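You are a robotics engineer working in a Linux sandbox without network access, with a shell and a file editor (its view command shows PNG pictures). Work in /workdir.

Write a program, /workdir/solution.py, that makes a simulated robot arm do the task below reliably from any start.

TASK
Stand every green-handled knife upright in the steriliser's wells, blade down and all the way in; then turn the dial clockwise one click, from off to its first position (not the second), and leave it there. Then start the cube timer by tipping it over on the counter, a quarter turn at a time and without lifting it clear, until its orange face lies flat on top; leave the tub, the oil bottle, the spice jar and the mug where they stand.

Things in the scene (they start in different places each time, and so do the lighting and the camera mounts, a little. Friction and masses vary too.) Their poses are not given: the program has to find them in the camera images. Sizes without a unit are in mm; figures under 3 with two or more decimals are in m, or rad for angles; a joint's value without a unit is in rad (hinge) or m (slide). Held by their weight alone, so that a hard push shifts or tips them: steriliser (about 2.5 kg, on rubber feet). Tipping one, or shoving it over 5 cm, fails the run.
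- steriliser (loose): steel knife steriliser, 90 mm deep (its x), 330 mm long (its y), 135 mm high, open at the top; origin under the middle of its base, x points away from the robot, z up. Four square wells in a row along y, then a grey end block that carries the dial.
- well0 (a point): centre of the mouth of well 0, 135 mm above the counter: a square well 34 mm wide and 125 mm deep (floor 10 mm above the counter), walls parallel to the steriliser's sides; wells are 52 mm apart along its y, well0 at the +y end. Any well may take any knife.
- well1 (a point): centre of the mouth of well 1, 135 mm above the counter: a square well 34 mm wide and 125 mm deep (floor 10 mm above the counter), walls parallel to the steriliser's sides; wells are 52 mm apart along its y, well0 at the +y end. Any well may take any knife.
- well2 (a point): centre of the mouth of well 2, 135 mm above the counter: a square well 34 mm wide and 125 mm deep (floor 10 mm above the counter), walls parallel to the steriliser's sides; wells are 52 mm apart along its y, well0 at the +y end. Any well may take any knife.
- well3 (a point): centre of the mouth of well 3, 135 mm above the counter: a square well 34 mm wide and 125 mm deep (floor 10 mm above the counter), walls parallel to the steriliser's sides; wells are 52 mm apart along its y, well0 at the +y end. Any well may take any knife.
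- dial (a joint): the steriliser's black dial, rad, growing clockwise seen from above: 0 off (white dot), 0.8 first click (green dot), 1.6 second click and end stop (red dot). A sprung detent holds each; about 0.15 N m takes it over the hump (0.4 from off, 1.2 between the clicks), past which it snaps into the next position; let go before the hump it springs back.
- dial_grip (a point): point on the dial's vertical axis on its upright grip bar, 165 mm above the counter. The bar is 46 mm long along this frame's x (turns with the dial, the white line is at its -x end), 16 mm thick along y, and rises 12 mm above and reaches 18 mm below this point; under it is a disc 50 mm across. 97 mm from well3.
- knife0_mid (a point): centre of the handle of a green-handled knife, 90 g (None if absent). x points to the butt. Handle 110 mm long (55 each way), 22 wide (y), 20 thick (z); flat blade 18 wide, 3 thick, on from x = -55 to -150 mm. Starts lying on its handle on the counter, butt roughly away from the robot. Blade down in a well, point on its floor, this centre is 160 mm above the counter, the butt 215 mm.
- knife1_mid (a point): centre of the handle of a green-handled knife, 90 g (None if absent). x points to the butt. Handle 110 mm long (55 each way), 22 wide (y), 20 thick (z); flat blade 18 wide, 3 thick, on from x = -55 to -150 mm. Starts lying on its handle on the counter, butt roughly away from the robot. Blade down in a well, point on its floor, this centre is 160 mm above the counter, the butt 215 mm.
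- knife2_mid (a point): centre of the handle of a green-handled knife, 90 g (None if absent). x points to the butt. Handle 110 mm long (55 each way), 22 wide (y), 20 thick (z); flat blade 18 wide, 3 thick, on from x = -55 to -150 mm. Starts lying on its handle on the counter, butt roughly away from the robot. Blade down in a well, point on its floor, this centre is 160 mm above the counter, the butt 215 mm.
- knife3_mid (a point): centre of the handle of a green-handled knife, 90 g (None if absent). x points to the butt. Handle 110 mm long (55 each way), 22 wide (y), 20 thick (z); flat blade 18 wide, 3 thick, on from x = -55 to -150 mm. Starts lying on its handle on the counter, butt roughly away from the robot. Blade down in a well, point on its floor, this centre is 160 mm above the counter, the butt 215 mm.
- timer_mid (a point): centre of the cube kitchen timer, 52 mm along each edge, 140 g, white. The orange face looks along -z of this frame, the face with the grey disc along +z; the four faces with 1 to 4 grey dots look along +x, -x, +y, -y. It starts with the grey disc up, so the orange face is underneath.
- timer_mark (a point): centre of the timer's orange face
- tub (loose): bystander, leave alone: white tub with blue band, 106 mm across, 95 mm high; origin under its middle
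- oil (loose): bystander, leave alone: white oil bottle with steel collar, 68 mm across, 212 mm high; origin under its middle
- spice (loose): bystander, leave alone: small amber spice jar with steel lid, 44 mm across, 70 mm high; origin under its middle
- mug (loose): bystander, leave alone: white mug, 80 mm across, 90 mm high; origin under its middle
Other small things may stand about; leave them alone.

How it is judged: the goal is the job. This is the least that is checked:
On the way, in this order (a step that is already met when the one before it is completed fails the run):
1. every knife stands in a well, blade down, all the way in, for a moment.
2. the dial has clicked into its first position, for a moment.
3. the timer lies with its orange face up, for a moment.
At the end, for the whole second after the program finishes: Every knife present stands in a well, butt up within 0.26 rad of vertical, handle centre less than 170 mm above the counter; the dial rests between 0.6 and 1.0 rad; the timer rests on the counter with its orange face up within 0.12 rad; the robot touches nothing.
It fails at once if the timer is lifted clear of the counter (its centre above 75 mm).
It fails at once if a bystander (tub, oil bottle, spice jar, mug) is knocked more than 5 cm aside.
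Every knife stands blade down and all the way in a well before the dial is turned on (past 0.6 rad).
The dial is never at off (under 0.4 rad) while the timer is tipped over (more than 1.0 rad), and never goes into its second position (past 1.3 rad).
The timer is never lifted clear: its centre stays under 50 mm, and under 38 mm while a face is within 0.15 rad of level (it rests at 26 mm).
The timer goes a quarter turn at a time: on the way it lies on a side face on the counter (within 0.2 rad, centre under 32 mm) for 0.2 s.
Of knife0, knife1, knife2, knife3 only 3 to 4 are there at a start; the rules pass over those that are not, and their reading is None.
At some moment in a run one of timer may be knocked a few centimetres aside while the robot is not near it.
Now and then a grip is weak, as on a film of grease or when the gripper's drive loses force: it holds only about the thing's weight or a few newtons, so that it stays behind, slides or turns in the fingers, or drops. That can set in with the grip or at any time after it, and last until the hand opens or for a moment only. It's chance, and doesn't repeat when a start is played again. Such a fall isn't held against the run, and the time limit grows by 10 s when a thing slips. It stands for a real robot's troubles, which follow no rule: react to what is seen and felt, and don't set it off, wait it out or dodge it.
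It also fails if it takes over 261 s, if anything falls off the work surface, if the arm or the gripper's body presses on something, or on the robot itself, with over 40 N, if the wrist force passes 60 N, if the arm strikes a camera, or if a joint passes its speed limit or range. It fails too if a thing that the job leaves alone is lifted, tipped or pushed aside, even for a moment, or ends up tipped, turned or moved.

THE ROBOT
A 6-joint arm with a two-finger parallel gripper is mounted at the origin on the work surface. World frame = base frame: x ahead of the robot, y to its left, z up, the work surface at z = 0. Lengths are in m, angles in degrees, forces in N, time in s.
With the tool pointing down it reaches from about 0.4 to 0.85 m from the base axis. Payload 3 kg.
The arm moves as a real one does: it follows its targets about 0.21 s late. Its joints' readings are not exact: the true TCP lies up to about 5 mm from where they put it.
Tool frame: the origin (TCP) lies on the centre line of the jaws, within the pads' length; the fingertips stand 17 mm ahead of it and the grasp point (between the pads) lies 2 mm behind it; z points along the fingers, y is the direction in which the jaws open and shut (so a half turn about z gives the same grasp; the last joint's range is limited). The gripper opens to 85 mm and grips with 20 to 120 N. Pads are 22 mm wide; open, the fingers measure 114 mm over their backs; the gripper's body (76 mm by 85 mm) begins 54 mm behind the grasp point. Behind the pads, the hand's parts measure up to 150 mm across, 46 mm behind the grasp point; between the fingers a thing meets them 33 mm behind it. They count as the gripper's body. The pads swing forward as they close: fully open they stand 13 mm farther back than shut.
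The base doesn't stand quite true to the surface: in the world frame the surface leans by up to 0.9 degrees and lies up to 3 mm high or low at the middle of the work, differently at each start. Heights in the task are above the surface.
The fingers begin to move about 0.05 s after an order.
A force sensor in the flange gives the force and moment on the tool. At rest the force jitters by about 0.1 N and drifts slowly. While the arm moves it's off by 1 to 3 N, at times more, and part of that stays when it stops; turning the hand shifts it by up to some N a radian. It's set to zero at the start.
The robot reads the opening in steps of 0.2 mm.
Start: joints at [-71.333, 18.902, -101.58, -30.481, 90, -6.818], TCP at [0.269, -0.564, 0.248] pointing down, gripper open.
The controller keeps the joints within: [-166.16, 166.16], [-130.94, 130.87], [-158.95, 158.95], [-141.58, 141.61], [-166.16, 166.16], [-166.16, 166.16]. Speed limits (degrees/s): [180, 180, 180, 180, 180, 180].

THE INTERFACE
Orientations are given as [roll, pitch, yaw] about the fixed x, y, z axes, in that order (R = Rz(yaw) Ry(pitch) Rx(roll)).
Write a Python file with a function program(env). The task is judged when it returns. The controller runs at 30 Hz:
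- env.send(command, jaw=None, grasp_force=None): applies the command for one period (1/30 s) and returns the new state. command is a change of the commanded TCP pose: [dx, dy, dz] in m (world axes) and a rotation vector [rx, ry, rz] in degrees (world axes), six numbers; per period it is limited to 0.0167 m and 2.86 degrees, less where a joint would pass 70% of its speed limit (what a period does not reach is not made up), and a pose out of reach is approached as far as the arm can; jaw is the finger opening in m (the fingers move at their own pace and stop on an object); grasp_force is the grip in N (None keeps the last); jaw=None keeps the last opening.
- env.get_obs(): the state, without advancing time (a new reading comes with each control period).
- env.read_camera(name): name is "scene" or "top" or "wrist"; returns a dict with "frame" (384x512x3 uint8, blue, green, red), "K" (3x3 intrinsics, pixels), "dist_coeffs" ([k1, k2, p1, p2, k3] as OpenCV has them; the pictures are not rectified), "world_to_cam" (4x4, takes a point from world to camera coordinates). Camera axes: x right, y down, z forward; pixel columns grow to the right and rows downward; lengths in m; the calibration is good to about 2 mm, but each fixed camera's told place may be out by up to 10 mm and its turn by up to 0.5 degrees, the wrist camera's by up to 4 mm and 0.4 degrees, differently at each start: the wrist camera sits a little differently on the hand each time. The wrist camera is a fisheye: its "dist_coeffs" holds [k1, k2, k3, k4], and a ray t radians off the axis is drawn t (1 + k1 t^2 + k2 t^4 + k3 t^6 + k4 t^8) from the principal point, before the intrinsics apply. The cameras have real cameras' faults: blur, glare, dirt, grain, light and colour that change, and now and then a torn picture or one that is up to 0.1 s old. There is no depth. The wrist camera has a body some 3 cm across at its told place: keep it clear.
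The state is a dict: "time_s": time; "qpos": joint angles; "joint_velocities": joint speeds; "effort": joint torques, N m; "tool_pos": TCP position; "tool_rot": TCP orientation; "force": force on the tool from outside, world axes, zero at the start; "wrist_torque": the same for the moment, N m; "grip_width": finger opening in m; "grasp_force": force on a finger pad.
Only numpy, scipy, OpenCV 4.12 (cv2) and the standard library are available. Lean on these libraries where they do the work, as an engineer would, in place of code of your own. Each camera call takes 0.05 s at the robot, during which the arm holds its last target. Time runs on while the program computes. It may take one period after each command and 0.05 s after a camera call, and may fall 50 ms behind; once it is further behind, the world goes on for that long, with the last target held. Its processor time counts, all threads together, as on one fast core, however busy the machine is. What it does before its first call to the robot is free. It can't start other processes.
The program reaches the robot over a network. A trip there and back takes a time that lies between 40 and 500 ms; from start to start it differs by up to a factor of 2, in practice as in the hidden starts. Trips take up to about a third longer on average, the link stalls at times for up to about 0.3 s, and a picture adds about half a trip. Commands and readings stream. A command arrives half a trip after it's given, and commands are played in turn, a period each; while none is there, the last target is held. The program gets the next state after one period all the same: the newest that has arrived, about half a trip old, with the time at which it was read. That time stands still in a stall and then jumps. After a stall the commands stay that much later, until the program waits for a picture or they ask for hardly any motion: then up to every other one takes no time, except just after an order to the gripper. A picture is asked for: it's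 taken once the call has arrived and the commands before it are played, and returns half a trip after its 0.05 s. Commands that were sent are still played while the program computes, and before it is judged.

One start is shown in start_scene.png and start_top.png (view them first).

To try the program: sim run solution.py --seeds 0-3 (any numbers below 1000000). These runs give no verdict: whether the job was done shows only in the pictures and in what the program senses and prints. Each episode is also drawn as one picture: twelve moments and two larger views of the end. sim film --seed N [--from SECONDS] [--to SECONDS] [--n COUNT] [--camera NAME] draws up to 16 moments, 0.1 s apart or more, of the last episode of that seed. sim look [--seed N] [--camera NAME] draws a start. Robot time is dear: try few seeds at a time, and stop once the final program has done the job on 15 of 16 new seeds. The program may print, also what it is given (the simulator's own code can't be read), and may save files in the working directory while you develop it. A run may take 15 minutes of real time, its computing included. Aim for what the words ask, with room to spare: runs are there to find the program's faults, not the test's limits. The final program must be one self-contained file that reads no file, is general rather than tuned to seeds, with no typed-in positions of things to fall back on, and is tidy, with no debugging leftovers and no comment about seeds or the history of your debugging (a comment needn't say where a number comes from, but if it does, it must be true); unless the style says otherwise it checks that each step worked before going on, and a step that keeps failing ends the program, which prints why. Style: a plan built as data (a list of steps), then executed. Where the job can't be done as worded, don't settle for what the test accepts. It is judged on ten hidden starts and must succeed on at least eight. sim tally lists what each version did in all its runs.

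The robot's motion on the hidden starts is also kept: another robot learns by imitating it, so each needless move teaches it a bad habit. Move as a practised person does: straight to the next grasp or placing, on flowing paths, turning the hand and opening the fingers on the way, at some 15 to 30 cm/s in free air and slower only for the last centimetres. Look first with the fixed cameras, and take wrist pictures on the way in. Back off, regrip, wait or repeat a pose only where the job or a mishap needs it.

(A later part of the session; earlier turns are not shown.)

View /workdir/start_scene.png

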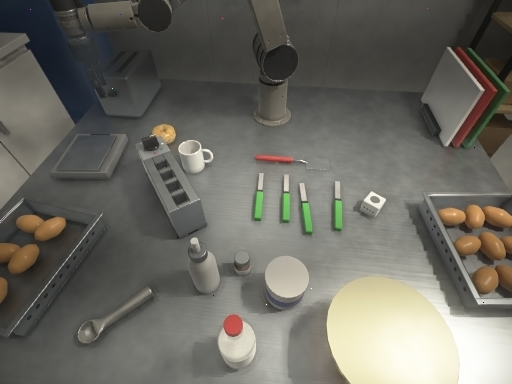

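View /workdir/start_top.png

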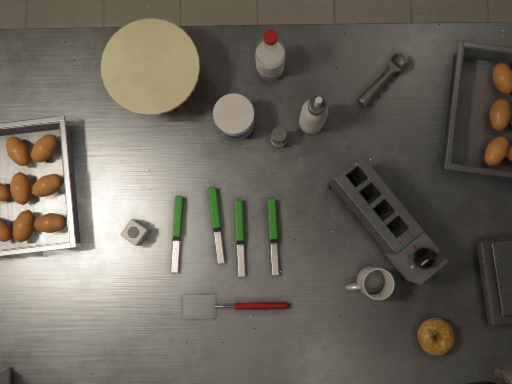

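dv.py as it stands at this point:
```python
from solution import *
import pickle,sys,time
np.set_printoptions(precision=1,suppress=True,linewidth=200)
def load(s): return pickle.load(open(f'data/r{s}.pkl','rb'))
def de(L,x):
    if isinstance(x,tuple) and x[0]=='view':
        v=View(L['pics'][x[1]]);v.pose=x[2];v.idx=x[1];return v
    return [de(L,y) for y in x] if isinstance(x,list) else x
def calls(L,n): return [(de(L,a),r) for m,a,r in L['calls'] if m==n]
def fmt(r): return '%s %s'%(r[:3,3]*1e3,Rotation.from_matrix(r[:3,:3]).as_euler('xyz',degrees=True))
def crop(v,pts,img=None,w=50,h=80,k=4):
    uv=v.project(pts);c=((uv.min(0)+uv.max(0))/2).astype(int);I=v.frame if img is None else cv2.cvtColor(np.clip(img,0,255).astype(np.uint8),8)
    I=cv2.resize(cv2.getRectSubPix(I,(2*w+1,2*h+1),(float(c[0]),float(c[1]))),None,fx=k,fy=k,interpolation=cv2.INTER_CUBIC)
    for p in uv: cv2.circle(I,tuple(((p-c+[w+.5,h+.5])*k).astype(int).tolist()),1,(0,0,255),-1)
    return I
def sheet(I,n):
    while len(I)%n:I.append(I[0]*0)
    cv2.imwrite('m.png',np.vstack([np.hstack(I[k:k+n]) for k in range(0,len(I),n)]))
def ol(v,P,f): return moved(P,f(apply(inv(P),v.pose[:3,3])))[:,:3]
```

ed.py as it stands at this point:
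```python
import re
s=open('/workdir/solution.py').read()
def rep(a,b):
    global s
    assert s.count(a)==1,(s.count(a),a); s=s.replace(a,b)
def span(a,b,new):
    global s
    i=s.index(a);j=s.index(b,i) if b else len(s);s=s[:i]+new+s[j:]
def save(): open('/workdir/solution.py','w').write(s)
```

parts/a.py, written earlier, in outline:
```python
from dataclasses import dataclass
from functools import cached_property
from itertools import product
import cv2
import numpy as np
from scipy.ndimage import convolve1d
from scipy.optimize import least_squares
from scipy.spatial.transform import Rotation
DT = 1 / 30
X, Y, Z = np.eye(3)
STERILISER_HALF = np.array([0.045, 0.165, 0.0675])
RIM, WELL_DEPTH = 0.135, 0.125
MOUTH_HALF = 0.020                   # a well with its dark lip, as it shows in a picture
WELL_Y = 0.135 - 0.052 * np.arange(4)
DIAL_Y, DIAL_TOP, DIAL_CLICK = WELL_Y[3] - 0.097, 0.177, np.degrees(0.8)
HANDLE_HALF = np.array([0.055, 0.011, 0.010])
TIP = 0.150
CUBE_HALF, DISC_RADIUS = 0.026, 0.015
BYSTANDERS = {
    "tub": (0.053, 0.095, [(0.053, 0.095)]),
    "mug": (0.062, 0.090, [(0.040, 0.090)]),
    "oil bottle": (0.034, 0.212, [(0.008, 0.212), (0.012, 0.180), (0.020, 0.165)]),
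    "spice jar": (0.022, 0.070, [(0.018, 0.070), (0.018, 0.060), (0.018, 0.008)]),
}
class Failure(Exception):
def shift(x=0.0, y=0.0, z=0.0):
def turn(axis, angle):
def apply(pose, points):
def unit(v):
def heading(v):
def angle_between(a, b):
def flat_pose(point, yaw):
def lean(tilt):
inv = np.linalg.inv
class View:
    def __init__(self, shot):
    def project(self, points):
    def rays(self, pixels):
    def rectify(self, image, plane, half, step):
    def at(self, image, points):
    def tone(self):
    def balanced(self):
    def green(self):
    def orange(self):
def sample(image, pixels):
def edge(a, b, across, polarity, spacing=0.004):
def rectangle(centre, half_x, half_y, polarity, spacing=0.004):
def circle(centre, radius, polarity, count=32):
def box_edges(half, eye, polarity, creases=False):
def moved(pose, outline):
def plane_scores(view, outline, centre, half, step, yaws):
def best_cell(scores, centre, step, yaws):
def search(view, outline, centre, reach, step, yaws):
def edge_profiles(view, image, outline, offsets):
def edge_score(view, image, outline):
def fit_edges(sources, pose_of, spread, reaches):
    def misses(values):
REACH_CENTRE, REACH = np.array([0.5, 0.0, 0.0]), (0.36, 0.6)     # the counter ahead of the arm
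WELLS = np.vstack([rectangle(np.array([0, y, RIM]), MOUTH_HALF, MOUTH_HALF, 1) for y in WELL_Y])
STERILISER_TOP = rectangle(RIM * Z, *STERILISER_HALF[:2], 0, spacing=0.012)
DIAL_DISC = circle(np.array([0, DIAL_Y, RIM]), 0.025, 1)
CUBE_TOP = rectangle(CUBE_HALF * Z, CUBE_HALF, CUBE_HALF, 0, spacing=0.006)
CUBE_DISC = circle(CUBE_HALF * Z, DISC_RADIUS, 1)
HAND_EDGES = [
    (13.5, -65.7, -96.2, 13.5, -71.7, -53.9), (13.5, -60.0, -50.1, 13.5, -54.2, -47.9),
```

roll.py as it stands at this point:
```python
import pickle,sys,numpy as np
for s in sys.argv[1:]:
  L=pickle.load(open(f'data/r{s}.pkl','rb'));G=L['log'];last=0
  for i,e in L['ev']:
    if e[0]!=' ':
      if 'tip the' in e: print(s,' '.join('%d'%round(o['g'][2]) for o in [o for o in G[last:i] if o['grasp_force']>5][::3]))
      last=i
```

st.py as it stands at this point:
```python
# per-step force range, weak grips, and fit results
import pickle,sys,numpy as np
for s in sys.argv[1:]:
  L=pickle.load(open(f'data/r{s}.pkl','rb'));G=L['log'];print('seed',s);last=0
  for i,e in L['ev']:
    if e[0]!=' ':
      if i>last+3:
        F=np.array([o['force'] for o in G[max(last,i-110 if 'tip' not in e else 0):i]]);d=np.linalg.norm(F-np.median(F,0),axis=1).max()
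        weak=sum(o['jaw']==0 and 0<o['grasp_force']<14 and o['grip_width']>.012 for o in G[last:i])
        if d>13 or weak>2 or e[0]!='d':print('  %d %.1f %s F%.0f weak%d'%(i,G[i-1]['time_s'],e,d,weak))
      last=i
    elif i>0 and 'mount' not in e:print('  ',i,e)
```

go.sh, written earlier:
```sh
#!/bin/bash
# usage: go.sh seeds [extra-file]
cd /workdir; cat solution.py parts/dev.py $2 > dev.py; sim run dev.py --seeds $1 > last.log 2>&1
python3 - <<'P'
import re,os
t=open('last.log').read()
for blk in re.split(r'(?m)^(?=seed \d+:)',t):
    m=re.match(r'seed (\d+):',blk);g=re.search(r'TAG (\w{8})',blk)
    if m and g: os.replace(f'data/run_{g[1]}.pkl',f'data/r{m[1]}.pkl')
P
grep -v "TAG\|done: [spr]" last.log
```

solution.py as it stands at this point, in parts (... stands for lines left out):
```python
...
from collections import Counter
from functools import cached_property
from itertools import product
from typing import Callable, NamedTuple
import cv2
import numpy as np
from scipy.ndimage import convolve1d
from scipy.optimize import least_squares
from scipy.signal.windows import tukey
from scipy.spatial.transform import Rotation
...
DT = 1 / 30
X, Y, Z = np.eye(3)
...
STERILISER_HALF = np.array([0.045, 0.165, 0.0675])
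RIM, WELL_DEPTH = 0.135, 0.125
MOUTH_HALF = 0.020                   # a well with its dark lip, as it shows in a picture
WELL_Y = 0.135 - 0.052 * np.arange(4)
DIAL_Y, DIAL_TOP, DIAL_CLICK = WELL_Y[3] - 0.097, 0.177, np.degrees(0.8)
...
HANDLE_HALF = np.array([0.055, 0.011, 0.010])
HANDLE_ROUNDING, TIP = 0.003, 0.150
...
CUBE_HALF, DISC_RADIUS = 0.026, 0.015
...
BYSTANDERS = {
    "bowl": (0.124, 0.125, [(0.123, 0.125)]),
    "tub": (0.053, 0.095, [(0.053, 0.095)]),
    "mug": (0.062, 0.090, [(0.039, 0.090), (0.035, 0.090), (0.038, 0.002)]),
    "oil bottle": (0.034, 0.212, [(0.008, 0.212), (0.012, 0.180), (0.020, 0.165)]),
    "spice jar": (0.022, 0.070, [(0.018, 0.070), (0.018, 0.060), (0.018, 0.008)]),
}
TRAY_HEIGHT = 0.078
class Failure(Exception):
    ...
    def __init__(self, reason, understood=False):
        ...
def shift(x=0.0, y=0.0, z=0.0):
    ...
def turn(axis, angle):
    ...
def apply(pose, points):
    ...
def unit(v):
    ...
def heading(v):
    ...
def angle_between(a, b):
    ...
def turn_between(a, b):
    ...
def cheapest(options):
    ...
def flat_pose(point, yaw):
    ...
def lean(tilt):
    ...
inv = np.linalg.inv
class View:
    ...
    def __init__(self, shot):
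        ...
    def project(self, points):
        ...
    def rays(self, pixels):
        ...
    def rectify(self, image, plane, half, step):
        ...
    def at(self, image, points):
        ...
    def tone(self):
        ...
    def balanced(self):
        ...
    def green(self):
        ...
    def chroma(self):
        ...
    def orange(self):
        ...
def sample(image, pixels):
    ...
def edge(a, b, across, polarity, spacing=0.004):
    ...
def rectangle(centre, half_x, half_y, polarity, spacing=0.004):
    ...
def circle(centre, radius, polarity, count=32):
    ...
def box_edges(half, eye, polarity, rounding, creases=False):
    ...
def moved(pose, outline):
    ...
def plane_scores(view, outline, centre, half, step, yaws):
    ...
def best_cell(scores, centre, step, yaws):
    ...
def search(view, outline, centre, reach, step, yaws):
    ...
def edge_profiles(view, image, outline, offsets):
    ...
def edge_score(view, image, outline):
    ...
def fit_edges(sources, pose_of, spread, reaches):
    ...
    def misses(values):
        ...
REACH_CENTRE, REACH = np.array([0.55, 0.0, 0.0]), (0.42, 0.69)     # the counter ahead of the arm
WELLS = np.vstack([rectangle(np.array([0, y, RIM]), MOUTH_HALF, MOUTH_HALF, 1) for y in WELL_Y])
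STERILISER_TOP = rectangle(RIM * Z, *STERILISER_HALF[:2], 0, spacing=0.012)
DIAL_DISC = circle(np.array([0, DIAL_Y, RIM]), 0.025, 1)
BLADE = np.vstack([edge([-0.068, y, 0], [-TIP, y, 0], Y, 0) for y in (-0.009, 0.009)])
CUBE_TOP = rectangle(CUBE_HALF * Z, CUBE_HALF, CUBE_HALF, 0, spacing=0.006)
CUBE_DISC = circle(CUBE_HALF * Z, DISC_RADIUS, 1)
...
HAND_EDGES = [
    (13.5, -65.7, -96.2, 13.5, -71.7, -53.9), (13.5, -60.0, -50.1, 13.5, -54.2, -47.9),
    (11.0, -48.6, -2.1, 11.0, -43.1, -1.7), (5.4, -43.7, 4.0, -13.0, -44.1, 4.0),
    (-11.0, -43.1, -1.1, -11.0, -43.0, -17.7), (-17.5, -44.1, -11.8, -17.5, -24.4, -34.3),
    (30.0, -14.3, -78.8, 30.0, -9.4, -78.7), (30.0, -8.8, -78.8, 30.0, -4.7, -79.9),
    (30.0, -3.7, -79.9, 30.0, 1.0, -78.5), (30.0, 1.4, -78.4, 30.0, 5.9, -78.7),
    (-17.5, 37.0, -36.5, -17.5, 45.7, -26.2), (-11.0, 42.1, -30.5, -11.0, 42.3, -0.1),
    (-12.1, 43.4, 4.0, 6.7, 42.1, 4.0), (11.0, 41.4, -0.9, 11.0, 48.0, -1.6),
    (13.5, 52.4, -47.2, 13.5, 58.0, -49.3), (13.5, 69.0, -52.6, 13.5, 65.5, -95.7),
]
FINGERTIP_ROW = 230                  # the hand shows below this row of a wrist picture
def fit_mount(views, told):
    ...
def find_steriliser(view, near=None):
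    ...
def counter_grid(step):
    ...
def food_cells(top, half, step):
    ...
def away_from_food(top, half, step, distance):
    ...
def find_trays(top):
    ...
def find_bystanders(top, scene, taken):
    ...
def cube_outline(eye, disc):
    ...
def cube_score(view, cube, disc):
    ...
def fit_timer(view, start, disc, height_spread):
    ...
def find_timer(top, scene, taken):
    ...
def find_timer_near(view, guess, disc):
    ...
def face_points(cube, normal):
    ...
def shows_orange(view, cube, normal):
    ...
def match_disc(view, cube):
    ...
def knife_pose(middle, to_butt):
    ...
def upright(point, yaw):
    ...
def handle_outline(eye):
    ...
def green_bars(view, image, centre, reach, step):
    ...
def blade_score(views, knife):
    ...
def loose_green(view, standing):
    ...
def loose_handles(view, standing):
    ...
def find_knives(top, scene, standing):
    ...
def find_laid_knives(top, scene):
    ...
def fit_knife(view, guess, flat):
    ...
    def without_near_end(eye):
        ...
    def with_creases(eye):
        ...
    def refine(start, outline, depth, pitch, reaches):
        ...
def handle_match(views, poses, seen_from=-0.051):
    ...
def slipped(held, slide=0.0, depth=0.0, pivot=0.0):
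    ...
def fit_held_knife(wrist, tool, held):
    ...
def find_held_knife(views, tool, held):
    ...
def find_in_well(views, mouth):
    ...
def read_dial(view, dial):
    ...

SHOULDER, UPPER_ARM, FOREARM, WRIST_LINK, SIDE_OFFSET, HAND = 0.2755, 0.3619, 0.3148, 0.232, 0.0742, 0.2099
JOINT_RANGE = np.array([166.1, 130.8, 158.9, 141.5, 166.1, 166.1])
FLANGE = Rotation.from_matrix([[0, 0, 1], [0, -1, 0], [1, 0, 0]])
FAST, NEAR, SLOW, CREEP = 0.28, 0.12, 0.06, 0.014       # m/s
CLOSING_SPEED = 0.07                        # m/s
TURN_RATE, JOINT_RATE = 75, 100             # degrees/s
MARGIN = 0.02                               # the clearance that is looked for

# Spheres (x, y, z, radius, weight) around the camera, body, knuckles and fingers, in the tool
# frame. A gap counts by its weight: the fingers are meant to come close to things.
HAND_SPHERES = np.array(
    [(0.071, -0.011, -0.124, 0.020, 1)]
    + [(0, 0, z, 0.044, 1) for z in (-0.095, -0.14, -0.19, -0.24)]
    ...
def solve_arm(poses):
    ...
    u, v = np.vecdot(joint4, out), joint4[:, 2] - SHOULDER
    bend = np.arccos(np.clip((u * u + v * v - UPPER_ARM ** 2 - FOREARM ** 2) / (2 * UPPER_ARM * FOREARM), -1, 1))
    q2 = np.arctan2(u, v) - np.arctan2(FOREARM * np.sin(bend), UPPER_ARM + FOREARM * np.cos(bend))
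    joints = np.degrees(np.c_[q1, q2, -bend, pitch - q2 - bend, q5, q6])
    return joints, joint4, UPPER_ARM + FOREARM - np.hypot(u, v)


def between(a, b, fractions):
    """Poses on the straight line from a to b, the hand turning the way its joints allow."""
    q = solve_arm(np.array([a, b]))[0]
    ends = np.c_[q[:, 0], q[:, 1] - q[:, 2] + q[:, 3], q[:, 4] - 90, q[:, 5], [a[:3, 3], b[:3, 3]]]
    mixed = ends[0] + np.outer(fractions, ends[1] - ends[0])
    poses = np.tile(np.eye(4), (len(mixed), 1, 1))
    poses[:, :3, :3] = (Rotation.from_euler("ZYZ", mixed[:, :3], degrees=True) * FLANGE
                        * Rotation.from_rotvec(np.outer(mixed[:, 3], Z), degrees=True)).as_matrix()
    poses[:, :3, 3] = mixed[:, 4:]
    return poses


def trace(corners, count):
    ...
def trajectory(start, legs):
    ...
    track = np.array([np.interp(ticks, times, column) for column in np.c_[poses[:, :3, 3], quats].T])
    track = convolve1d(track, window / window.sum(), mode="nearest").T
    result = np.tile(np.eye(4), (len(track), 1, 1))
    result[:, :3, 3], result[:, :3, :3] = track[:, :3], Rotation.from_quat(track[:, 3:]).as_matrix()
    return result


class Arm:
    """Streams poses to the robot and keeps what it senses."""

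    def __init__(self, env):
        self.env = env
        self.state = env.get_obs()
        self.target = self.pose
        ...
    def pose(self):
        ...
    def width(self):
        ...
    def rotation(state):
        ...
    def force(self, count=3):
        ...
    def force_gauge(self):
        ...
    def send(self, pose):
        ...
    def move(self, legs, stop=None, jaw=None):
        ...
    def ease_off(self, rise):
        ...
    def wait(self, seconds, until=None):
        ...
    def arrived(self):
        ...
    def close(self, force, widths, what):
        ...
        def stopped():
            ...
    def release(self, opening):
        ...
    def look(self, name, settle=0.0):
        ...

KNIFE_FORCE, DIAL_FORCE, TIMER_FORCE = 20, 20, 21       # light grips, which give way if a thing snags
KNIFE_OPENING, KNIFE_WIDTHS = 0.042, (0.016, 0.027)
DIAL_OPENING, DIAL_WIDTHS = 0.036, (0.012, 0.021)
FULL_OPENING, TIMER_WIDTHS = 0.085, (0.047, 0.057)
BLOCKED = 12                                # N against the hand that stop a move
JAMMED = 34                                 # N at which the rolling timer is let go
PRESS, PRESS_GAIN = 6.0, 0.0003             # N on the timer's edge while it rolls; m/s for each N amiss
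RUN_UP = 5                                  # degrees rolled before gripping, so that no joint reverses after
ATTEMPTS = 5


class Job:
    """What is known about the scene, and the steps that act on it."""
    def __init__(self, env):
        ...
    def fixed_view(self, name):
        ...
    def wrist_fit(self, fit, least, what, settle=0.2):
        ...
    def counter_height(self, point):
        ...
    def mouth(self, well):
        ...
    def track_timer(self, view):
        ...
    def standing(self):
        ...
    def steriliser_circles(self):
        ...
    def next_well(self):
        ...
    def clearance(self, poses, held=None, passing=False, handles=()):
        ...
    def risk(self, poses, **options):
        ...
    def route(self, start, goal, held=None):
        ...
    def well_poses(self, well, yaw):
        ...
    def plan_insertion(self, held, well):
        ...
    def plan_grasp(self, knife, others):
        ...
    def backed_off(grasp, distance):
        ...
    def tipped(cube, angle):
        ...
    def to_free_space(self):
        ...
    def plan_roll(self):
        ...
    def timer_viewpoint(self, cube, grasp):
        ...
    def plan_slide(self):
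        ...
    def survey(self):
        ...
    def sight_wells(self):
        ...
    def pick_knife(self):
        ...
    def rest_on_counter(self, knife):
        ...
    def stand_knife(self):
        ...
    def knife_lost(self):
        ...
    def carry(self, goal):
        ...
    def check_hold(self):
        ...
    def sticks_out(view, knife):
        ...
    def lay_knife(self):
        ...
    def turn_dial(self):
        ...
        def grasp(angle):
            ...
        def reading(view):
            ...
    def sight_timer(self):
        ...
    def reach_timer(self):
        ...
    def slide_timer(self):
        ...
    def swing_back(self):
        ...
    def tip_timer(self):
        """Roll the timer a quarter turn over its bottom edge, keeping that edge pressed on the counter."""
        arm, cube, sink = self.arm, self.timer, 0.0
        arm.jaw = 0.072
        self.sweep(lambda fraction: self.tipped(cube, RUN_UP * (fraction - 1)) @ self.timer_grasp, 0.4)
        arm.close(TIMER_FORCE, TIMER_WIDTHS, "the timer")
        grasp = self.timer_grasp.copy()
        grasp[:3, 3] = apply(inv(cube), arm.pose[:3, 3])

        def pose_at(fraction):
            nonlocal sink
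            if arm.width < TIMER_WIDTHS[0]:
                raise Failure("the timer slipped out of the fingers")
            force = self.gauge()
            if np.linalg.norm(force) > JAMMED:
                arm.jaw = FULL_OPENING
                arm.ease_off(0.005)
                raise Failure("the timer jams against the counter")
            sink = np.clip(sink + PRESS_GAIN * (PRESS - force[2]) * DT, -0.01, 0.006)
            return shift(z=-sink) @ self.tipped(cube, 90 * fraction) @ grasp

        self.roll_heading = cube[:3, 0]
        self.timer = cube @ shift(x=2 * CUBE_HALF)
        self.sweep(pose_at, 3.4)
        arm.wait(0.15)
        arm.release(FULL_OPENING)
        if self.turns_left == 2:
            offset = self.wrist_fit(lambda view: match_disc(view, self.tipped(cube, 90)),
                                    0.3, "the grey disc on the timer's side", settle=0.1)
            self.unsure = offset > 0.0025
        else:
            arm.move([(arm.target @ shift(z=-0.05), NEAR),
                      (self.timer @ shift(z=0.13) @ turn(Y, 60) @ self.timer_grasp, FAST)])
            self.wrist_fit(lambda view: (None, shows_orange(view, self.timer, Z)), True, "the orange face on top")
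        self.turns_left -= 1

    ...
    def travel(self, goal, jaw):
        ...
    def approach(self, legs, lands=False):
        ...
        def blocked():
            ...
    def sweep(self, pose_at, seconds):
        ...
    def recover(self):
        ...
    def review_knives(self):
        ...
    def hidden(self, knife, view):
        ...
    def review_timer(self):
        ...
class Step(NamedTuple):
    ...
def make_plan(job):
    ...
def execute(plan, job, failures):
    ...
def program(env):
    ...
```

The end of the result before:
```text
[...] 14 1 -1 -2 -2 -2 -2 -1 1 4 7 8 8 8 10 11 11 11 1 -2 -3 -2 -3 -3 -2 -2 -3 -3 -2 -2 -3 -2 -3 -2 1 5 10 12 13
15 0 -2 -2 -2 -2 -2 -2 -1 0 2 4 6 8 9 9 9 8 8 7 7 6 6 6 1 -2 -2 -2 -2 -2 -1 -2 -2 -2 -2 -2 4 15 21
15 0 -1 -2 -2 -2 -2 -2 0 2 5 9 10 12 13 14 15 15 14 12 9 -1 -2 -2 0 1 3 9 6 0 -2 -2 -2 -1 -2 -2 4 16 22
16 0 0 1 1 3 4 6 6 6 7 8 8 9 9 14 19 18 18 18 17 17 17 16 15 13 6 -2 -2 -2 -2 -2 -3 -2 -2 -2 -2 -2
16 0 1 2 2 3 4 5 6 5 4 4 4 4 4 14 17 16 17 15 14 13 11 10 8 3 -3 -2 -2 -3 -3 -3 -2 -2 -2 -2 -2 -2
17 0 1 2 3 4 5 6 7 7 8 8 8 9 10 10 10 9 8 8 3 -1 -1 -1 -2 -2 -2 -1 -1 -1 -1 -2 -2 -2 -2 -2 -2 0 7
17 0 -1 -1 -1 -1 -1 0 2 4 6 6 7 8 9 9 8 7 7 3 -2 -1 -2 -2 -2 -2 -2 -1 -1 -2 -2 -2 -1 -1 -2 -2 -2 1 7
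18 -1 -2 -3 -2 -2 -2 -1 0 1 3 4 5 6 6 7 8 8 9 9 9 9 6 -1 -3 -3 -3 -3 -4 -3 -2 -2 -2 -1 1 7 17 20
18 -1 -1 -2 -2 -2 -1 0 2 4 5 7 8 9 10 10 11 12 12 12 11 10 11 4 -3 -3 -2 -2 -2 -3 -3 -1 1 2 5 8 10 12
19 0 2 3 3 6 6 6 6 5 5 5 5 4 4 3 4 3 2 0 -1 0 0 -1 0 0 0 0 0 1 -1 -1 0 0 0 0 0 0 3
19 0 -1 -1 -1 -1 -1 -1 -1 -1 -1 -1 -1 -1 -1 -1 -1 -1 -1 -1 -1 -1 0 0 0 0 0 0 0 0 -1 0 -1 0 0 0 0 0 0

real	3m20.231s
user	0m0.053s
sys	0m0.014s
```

```bash
cd /workdir; cat > t8.py <<'E'
from dv import *
from scipy.signal import lfilter
np.set_printoptions(precision=2)
def lag(q,d,tau):
    n=np.arange(len(q));x=np.interp(n-d,n,q)-q[0];a=np.exp(-1/tau);return lfilter([1-a],[1,-a],x)+q[0]
I=[]
for s in map(int,sys.argv[1:]):
  L=load(s);G=L['log'];ev={e:i for i,e in L['ev']}
  a=ev['done: tip the timer onto its side'];b=ev['done: tip the timer orange face up']-45
  Q=solve_arm(np.array([o['cmd'] for o in G[a:b]]))[0];M=np.array([o['qpos'] for o in G[a:b]]);t=np.array([o['time_s'] for o in G[a:b]])
  if np.abs(np.diff(t[8:])-DT).max()>.02: print(s,'stall');continue
  res=lambda p:np.array([M[:,j]-lag(Q[:,j],*p) for j in range(6)])
  r=least_squares(lambda p:res(p).ravel(),[6,3],loss='cauchy',f_scale=.1);print(s,r.x);E=res(r.x)
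  im=np.full((840,480,3),255,np.uint8)
  for j in range(7):
    y0=60+120*j;cv2.line(im,(0,y0),(480,y0),(200,200,200))
    for y,c in ([(E[j]*50,(0,0,255)),(np.gradient(lag(Q[:,j],*r.x))*30,(255,0,0))] if j<6 else [(np.array([o['g'][2]*2 for o in G[a:b]]),(0,128,0))]):
      cv2.polylines(im,[np.c_[np.arange(len(y))*2.3,y0-y].astype(np.int32)],False,c)
  I.append(im)
sheet(I,4)
E
python3 t8.py 12 13 14 15 16 17 18
```

View /workdir/m.png

```text
12 stall
13 [4.78 3.69]
14 [6.06 3.67]
15 [5.53 3.49]
16 [4.46 3.61]
17 [4.55 3.7 ]
18 stall
```

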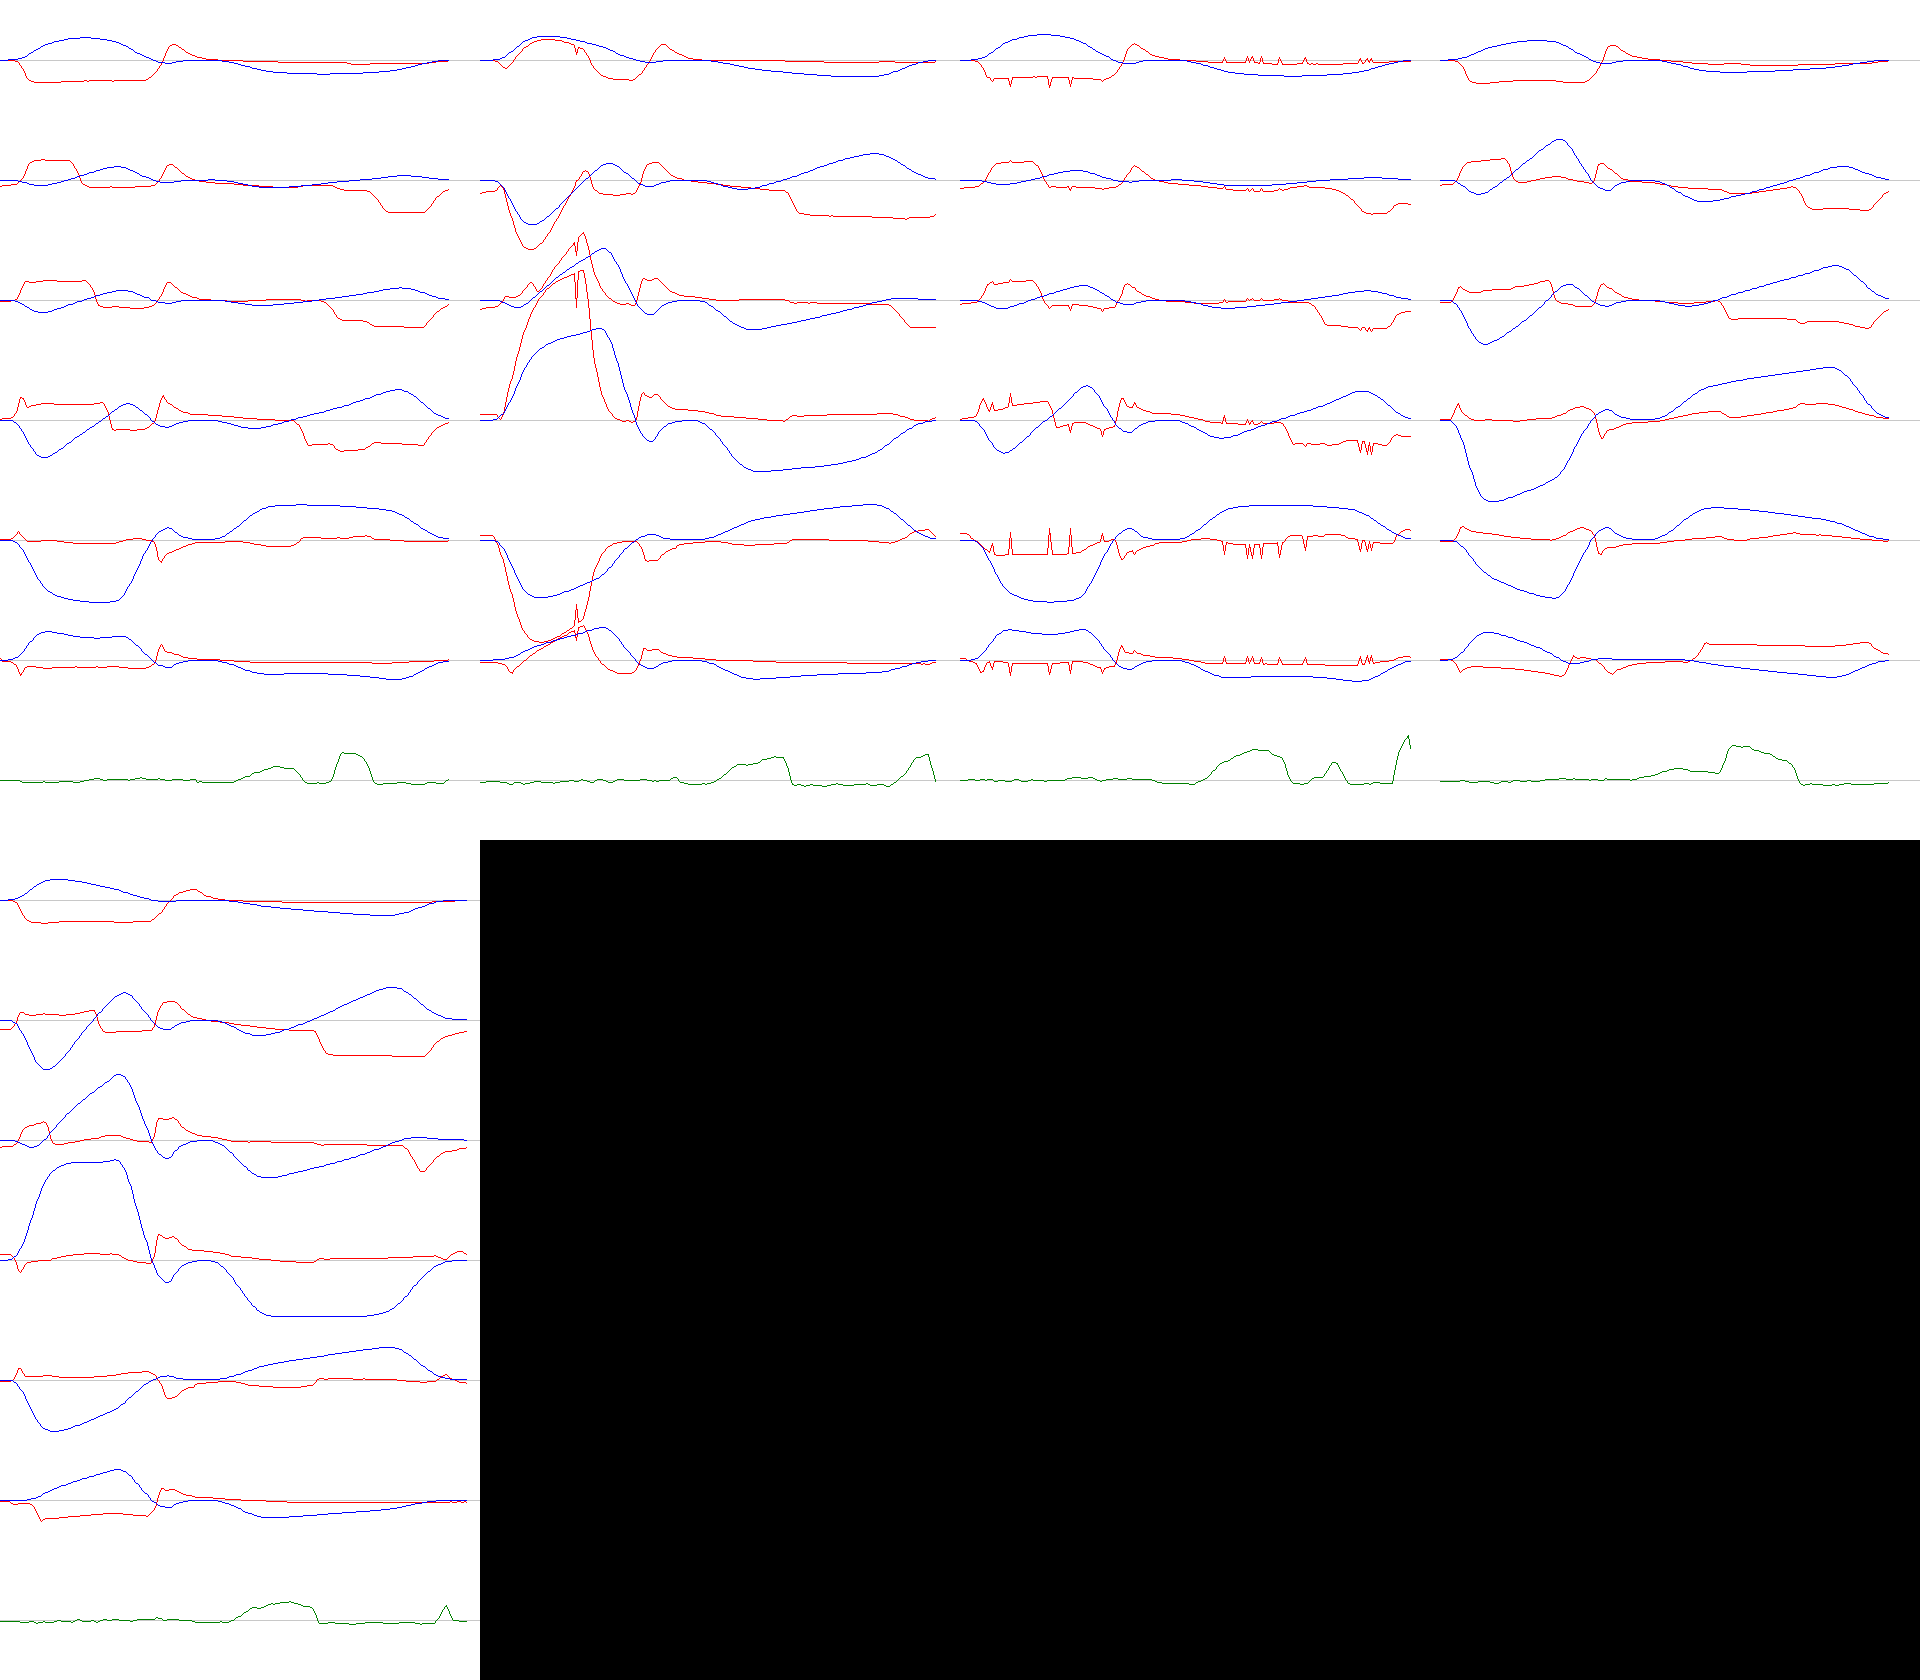

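```bash
cd /workdir; python3 - <<'E'
from ed import *
span("def between(a, b","def trace",'''def tool_poses(joints):
    """The tool pose for each row of joint angles."""
    q1, q2, q3, q4, q5, q6 = np.radians(joints).T
    pitches, lengths = np.c_[q2, q2 - q3, q2 - q3 + q4], [UPPER_ARM, FOREARM, WRIST_LINK]
    rotations = (Rotation.from_euler("ZYZ", np.c_[q1, pitches[:, 2], q5 - np.pi / 2]) * FLANGE
                 * Rotation.from_rotvec(np.outer(q6, Z)))
    wrist = np.c_[np.sin(pitches) @ lengths, np.full(len(q1), SIDE_OFFSET), SHOULDER + np.cos(pitches) @ lengths]
    poses = np.tile(np.eye(4), (len(q1), 1, 1))
    poses[:, :3, :3] = rotations.as_matrix()
    poses[:, :3, 3] = Rotation.from_rotvec(np.outer(q1, Z)).apply(wrist) + rotations.apply(HAND * Z)
    return poses


def between(a, b, fractions):
    """Poses on the straight line from a to b, the hand turning the way its joints allow."""
    joints = solve_arm(np.array([a, b]))[0]
    poses = tool_poses(joints[0] + np.outer(fractions, joints[1] - joints[0]))
    poses[:, :3, 3] = a[:3, 3] + np.outer(fractions, (b - a)[:3, 3])
    return poses


''')
rep("class Arm:",'''def easing(seconds):
    """How far along a move is at each period, 0 to 1, with a gentle start and end."""
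    speeds = tukey(round(seconds / DT) + 2, 0.5)[1:-1]
    return np.cumsum(speeds) / speeds.sum()


class FrictionLead:
    """A joint that reverses during a move trails its target until the arm slows: this leads it by as much."""

    def __init__(self, came_from, start):
        before, self.joints = solve_arm(np.array([came_from, start]))[0]
        self.lowest = np.where(self.joints > before, -FRICTION_LAG, 0)
        self.lead = np.zeros(6)

    def correct(self, pose, share):
        joints = solve_arm(pose[None])[0][0]
        self.lead = np.clip(self.lead + 6 * (joints - self.joints), self.lowest, self.lowest + FRICTION_LAG)
        self.joints = joints
        return tool_poses([joints + share * self.lead])[0]


class Arm:''')
rep("MARGIN = 0.02 ","FRICTION_LAG = 0.45                         # degrees\nMARGIN = 0.02 ")
span("        arm, cube, sink =","        if self.turns_left == 2:\n            offset",'''        arm, cube, sink = self.arm, self.timer, 0.0
        came_from, arm.jaw = arm.target, 0.072
        self.sweep(lambda fraction: self.tipped(cube, RUN_UP * (fraction - 1)) @ self.timer_grasp, 0.4)
        arm.close(TIMER_FORCE, TIMER_WIDTHS, "the timer")
        self.roll_heading, self.timer = cube[:3, 0], cube @ shift(x=2 * CUBE_HALF)
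        lead, fractions = FrictionLead(came_from, arm.target), easing(3.4)
        for period, fraction in enumerate(fractions, 1):
            force = self.gauge()
            if arm.width < TIMER_WIDTHS[0]:
                raise Failure("the timer slipped out of the fingers")
            if np.linalg.norm(force) > JAMMED:
                arm.jaw = FULL_OPENING
                arm.ease_off(0.005)
                raise Failure("the timer jams against the counter")
            sink = np.clip(sink + PRESS_GAIN * (PRESS - force[2]) * DT, -0.01, 0.006)
            preload = PRELOAD * min(1, period / 10)
            pose = shift(z=-sink - preload) @ self.tipped(cube, 90 * fraction) @ self.timer_grasp
            arm.send(lead.correct(pose, min(1, (len(fractions) - period) / 10)))
        arm.wait(0.1)
        arm.release(FULL_OPENING)
''')
rep("PRESS, PRESS_GAIN = 6.0, 0.0003 ","PRELOAD = 0.0012                            # m that the timer is pushed down by from the start\nPRESS, PRESS_GAIN = 7.0, 0.0002 ")
save()
E
time ./go.sh 20-23; python3 roll.py $(seq 20 23); python3 st.py 20 21 22 23 | grep "disc\|fail\|dial"
```

```text
seed 20: ran (66.65 s, 0.8 s of it while the program computed)
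  peaks (forces smoothed over 0.04 s; joint_speed as a share of its limit): {'wrist_N': 29.65, 'joint_speed': 0.55}
     65.2 the job is done
seed 21: ran (66.51 s, 0.83 s of it while the program computed)
  peaks (forces smoothed over 0.04 s; joint_speed as a share of its limit): {'wrist_N': 33.42, 'joint_speed': 0.55}
     65.0 the job is done
seed 22: ran (75.6 s, 0.91 s of it while the program computed)
  peaks (forces smoothed over 0.04 s; joint_speed as a share of its limit): {'wrist_N': 35.47, 'joint_speed': 0.55}
     62.6 failed: tip the timer orange face up: the timer jams against the counter
     74.1 the job is done
seed 23: ran (56.45 s, 0.78 s of it while the program computed)
  peaks (forces smoothed over 0.04 s; joint_speed as a share of its limit): {'wrist_N': 30.53, 'joint_speed': 0.55}
     55.0 the job is done
4 run
20 1 -1 -1 -1 -1 2 13 12 13 14 14 15 15 16 16 16 16 22 17 7 8 9 12 15 16 17 18 13 10 11 13 12 11 11 7 4 5
20 1 0 -1 0 0 3 9 17 13 14 14 16 17 17 19 19 19 21 25 28 17 11 15 17 14 17 18 18 20 19 18 17 15 13 9 6 6
21 -1 -2 -2 -3 -2 0 9 10 9 11 11 13 15 18 21 13 15 17 16 17 23 26 25 25 24 21 18 18 20 14 6 5 7 7 3 0 -3
21 0 -1 -2 -2 -2 -1 10 12 11 13 12 13 11 15 19 21 22 22 26 31 32 32 31 28 24 22 23 22 26 13 11 11 11 10 6 2 0
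22 -1 -1 -1 -2 -2 5 13 13 14 14 14 14 14 12 13 13 18 13 4 5 5 7 10 11 12 13 16 13 5 6 9 11 11 9 5 4 5
22 1 -1 -1 -1 -2 3 11 13 12 12 14 16 17 20 22 25 28 31 35
22 0 -1 -2 -2 -2 1 10 9 10 13 13 16 17 18 19 19 18 19 18 18 15 12 8 5 9 12 15 21 15 11 12 13 15 13 11 7 3 4
23 -1 -2 -2 -2 -2 0 7 12 10 10 11 12 13 14 16 20 20 15 20 20 22 24 29 28 26 24 22 20 22 19 8 8 8 7 4 1 -1
23 0 -1 -2 -2 -2 -1 8 14 9 9 10 11 13 9 12 16 17 20 21 27 29 28 26 24 22 20 19 20 26 11 9 9 9 7 3 1 -2
   1285    read_dial #19 42.50 3.05
  1285 46.3 done: turn the dial one click F22 weak1
   1589    match_disc #21 0.00 0.72
   1298    read_dial #19 45.00 8.81
   1591    match_disc #21 0.00 0.75
   1303    read_dial #19 45.00 7.68
   1608    match_disc #21 0.00 0.74
  1753 62.6 failed: tip the timer orange face up: the timer jams against the counter F33 weak1
   1813    match_disc #23 0.01 0.09
   1011    read_dial #16 47.50 9.17
   1311    match_disc #18 0.00 0.70

real	1m46.411s
user	0m0.058s
sys	0m0.004s
```

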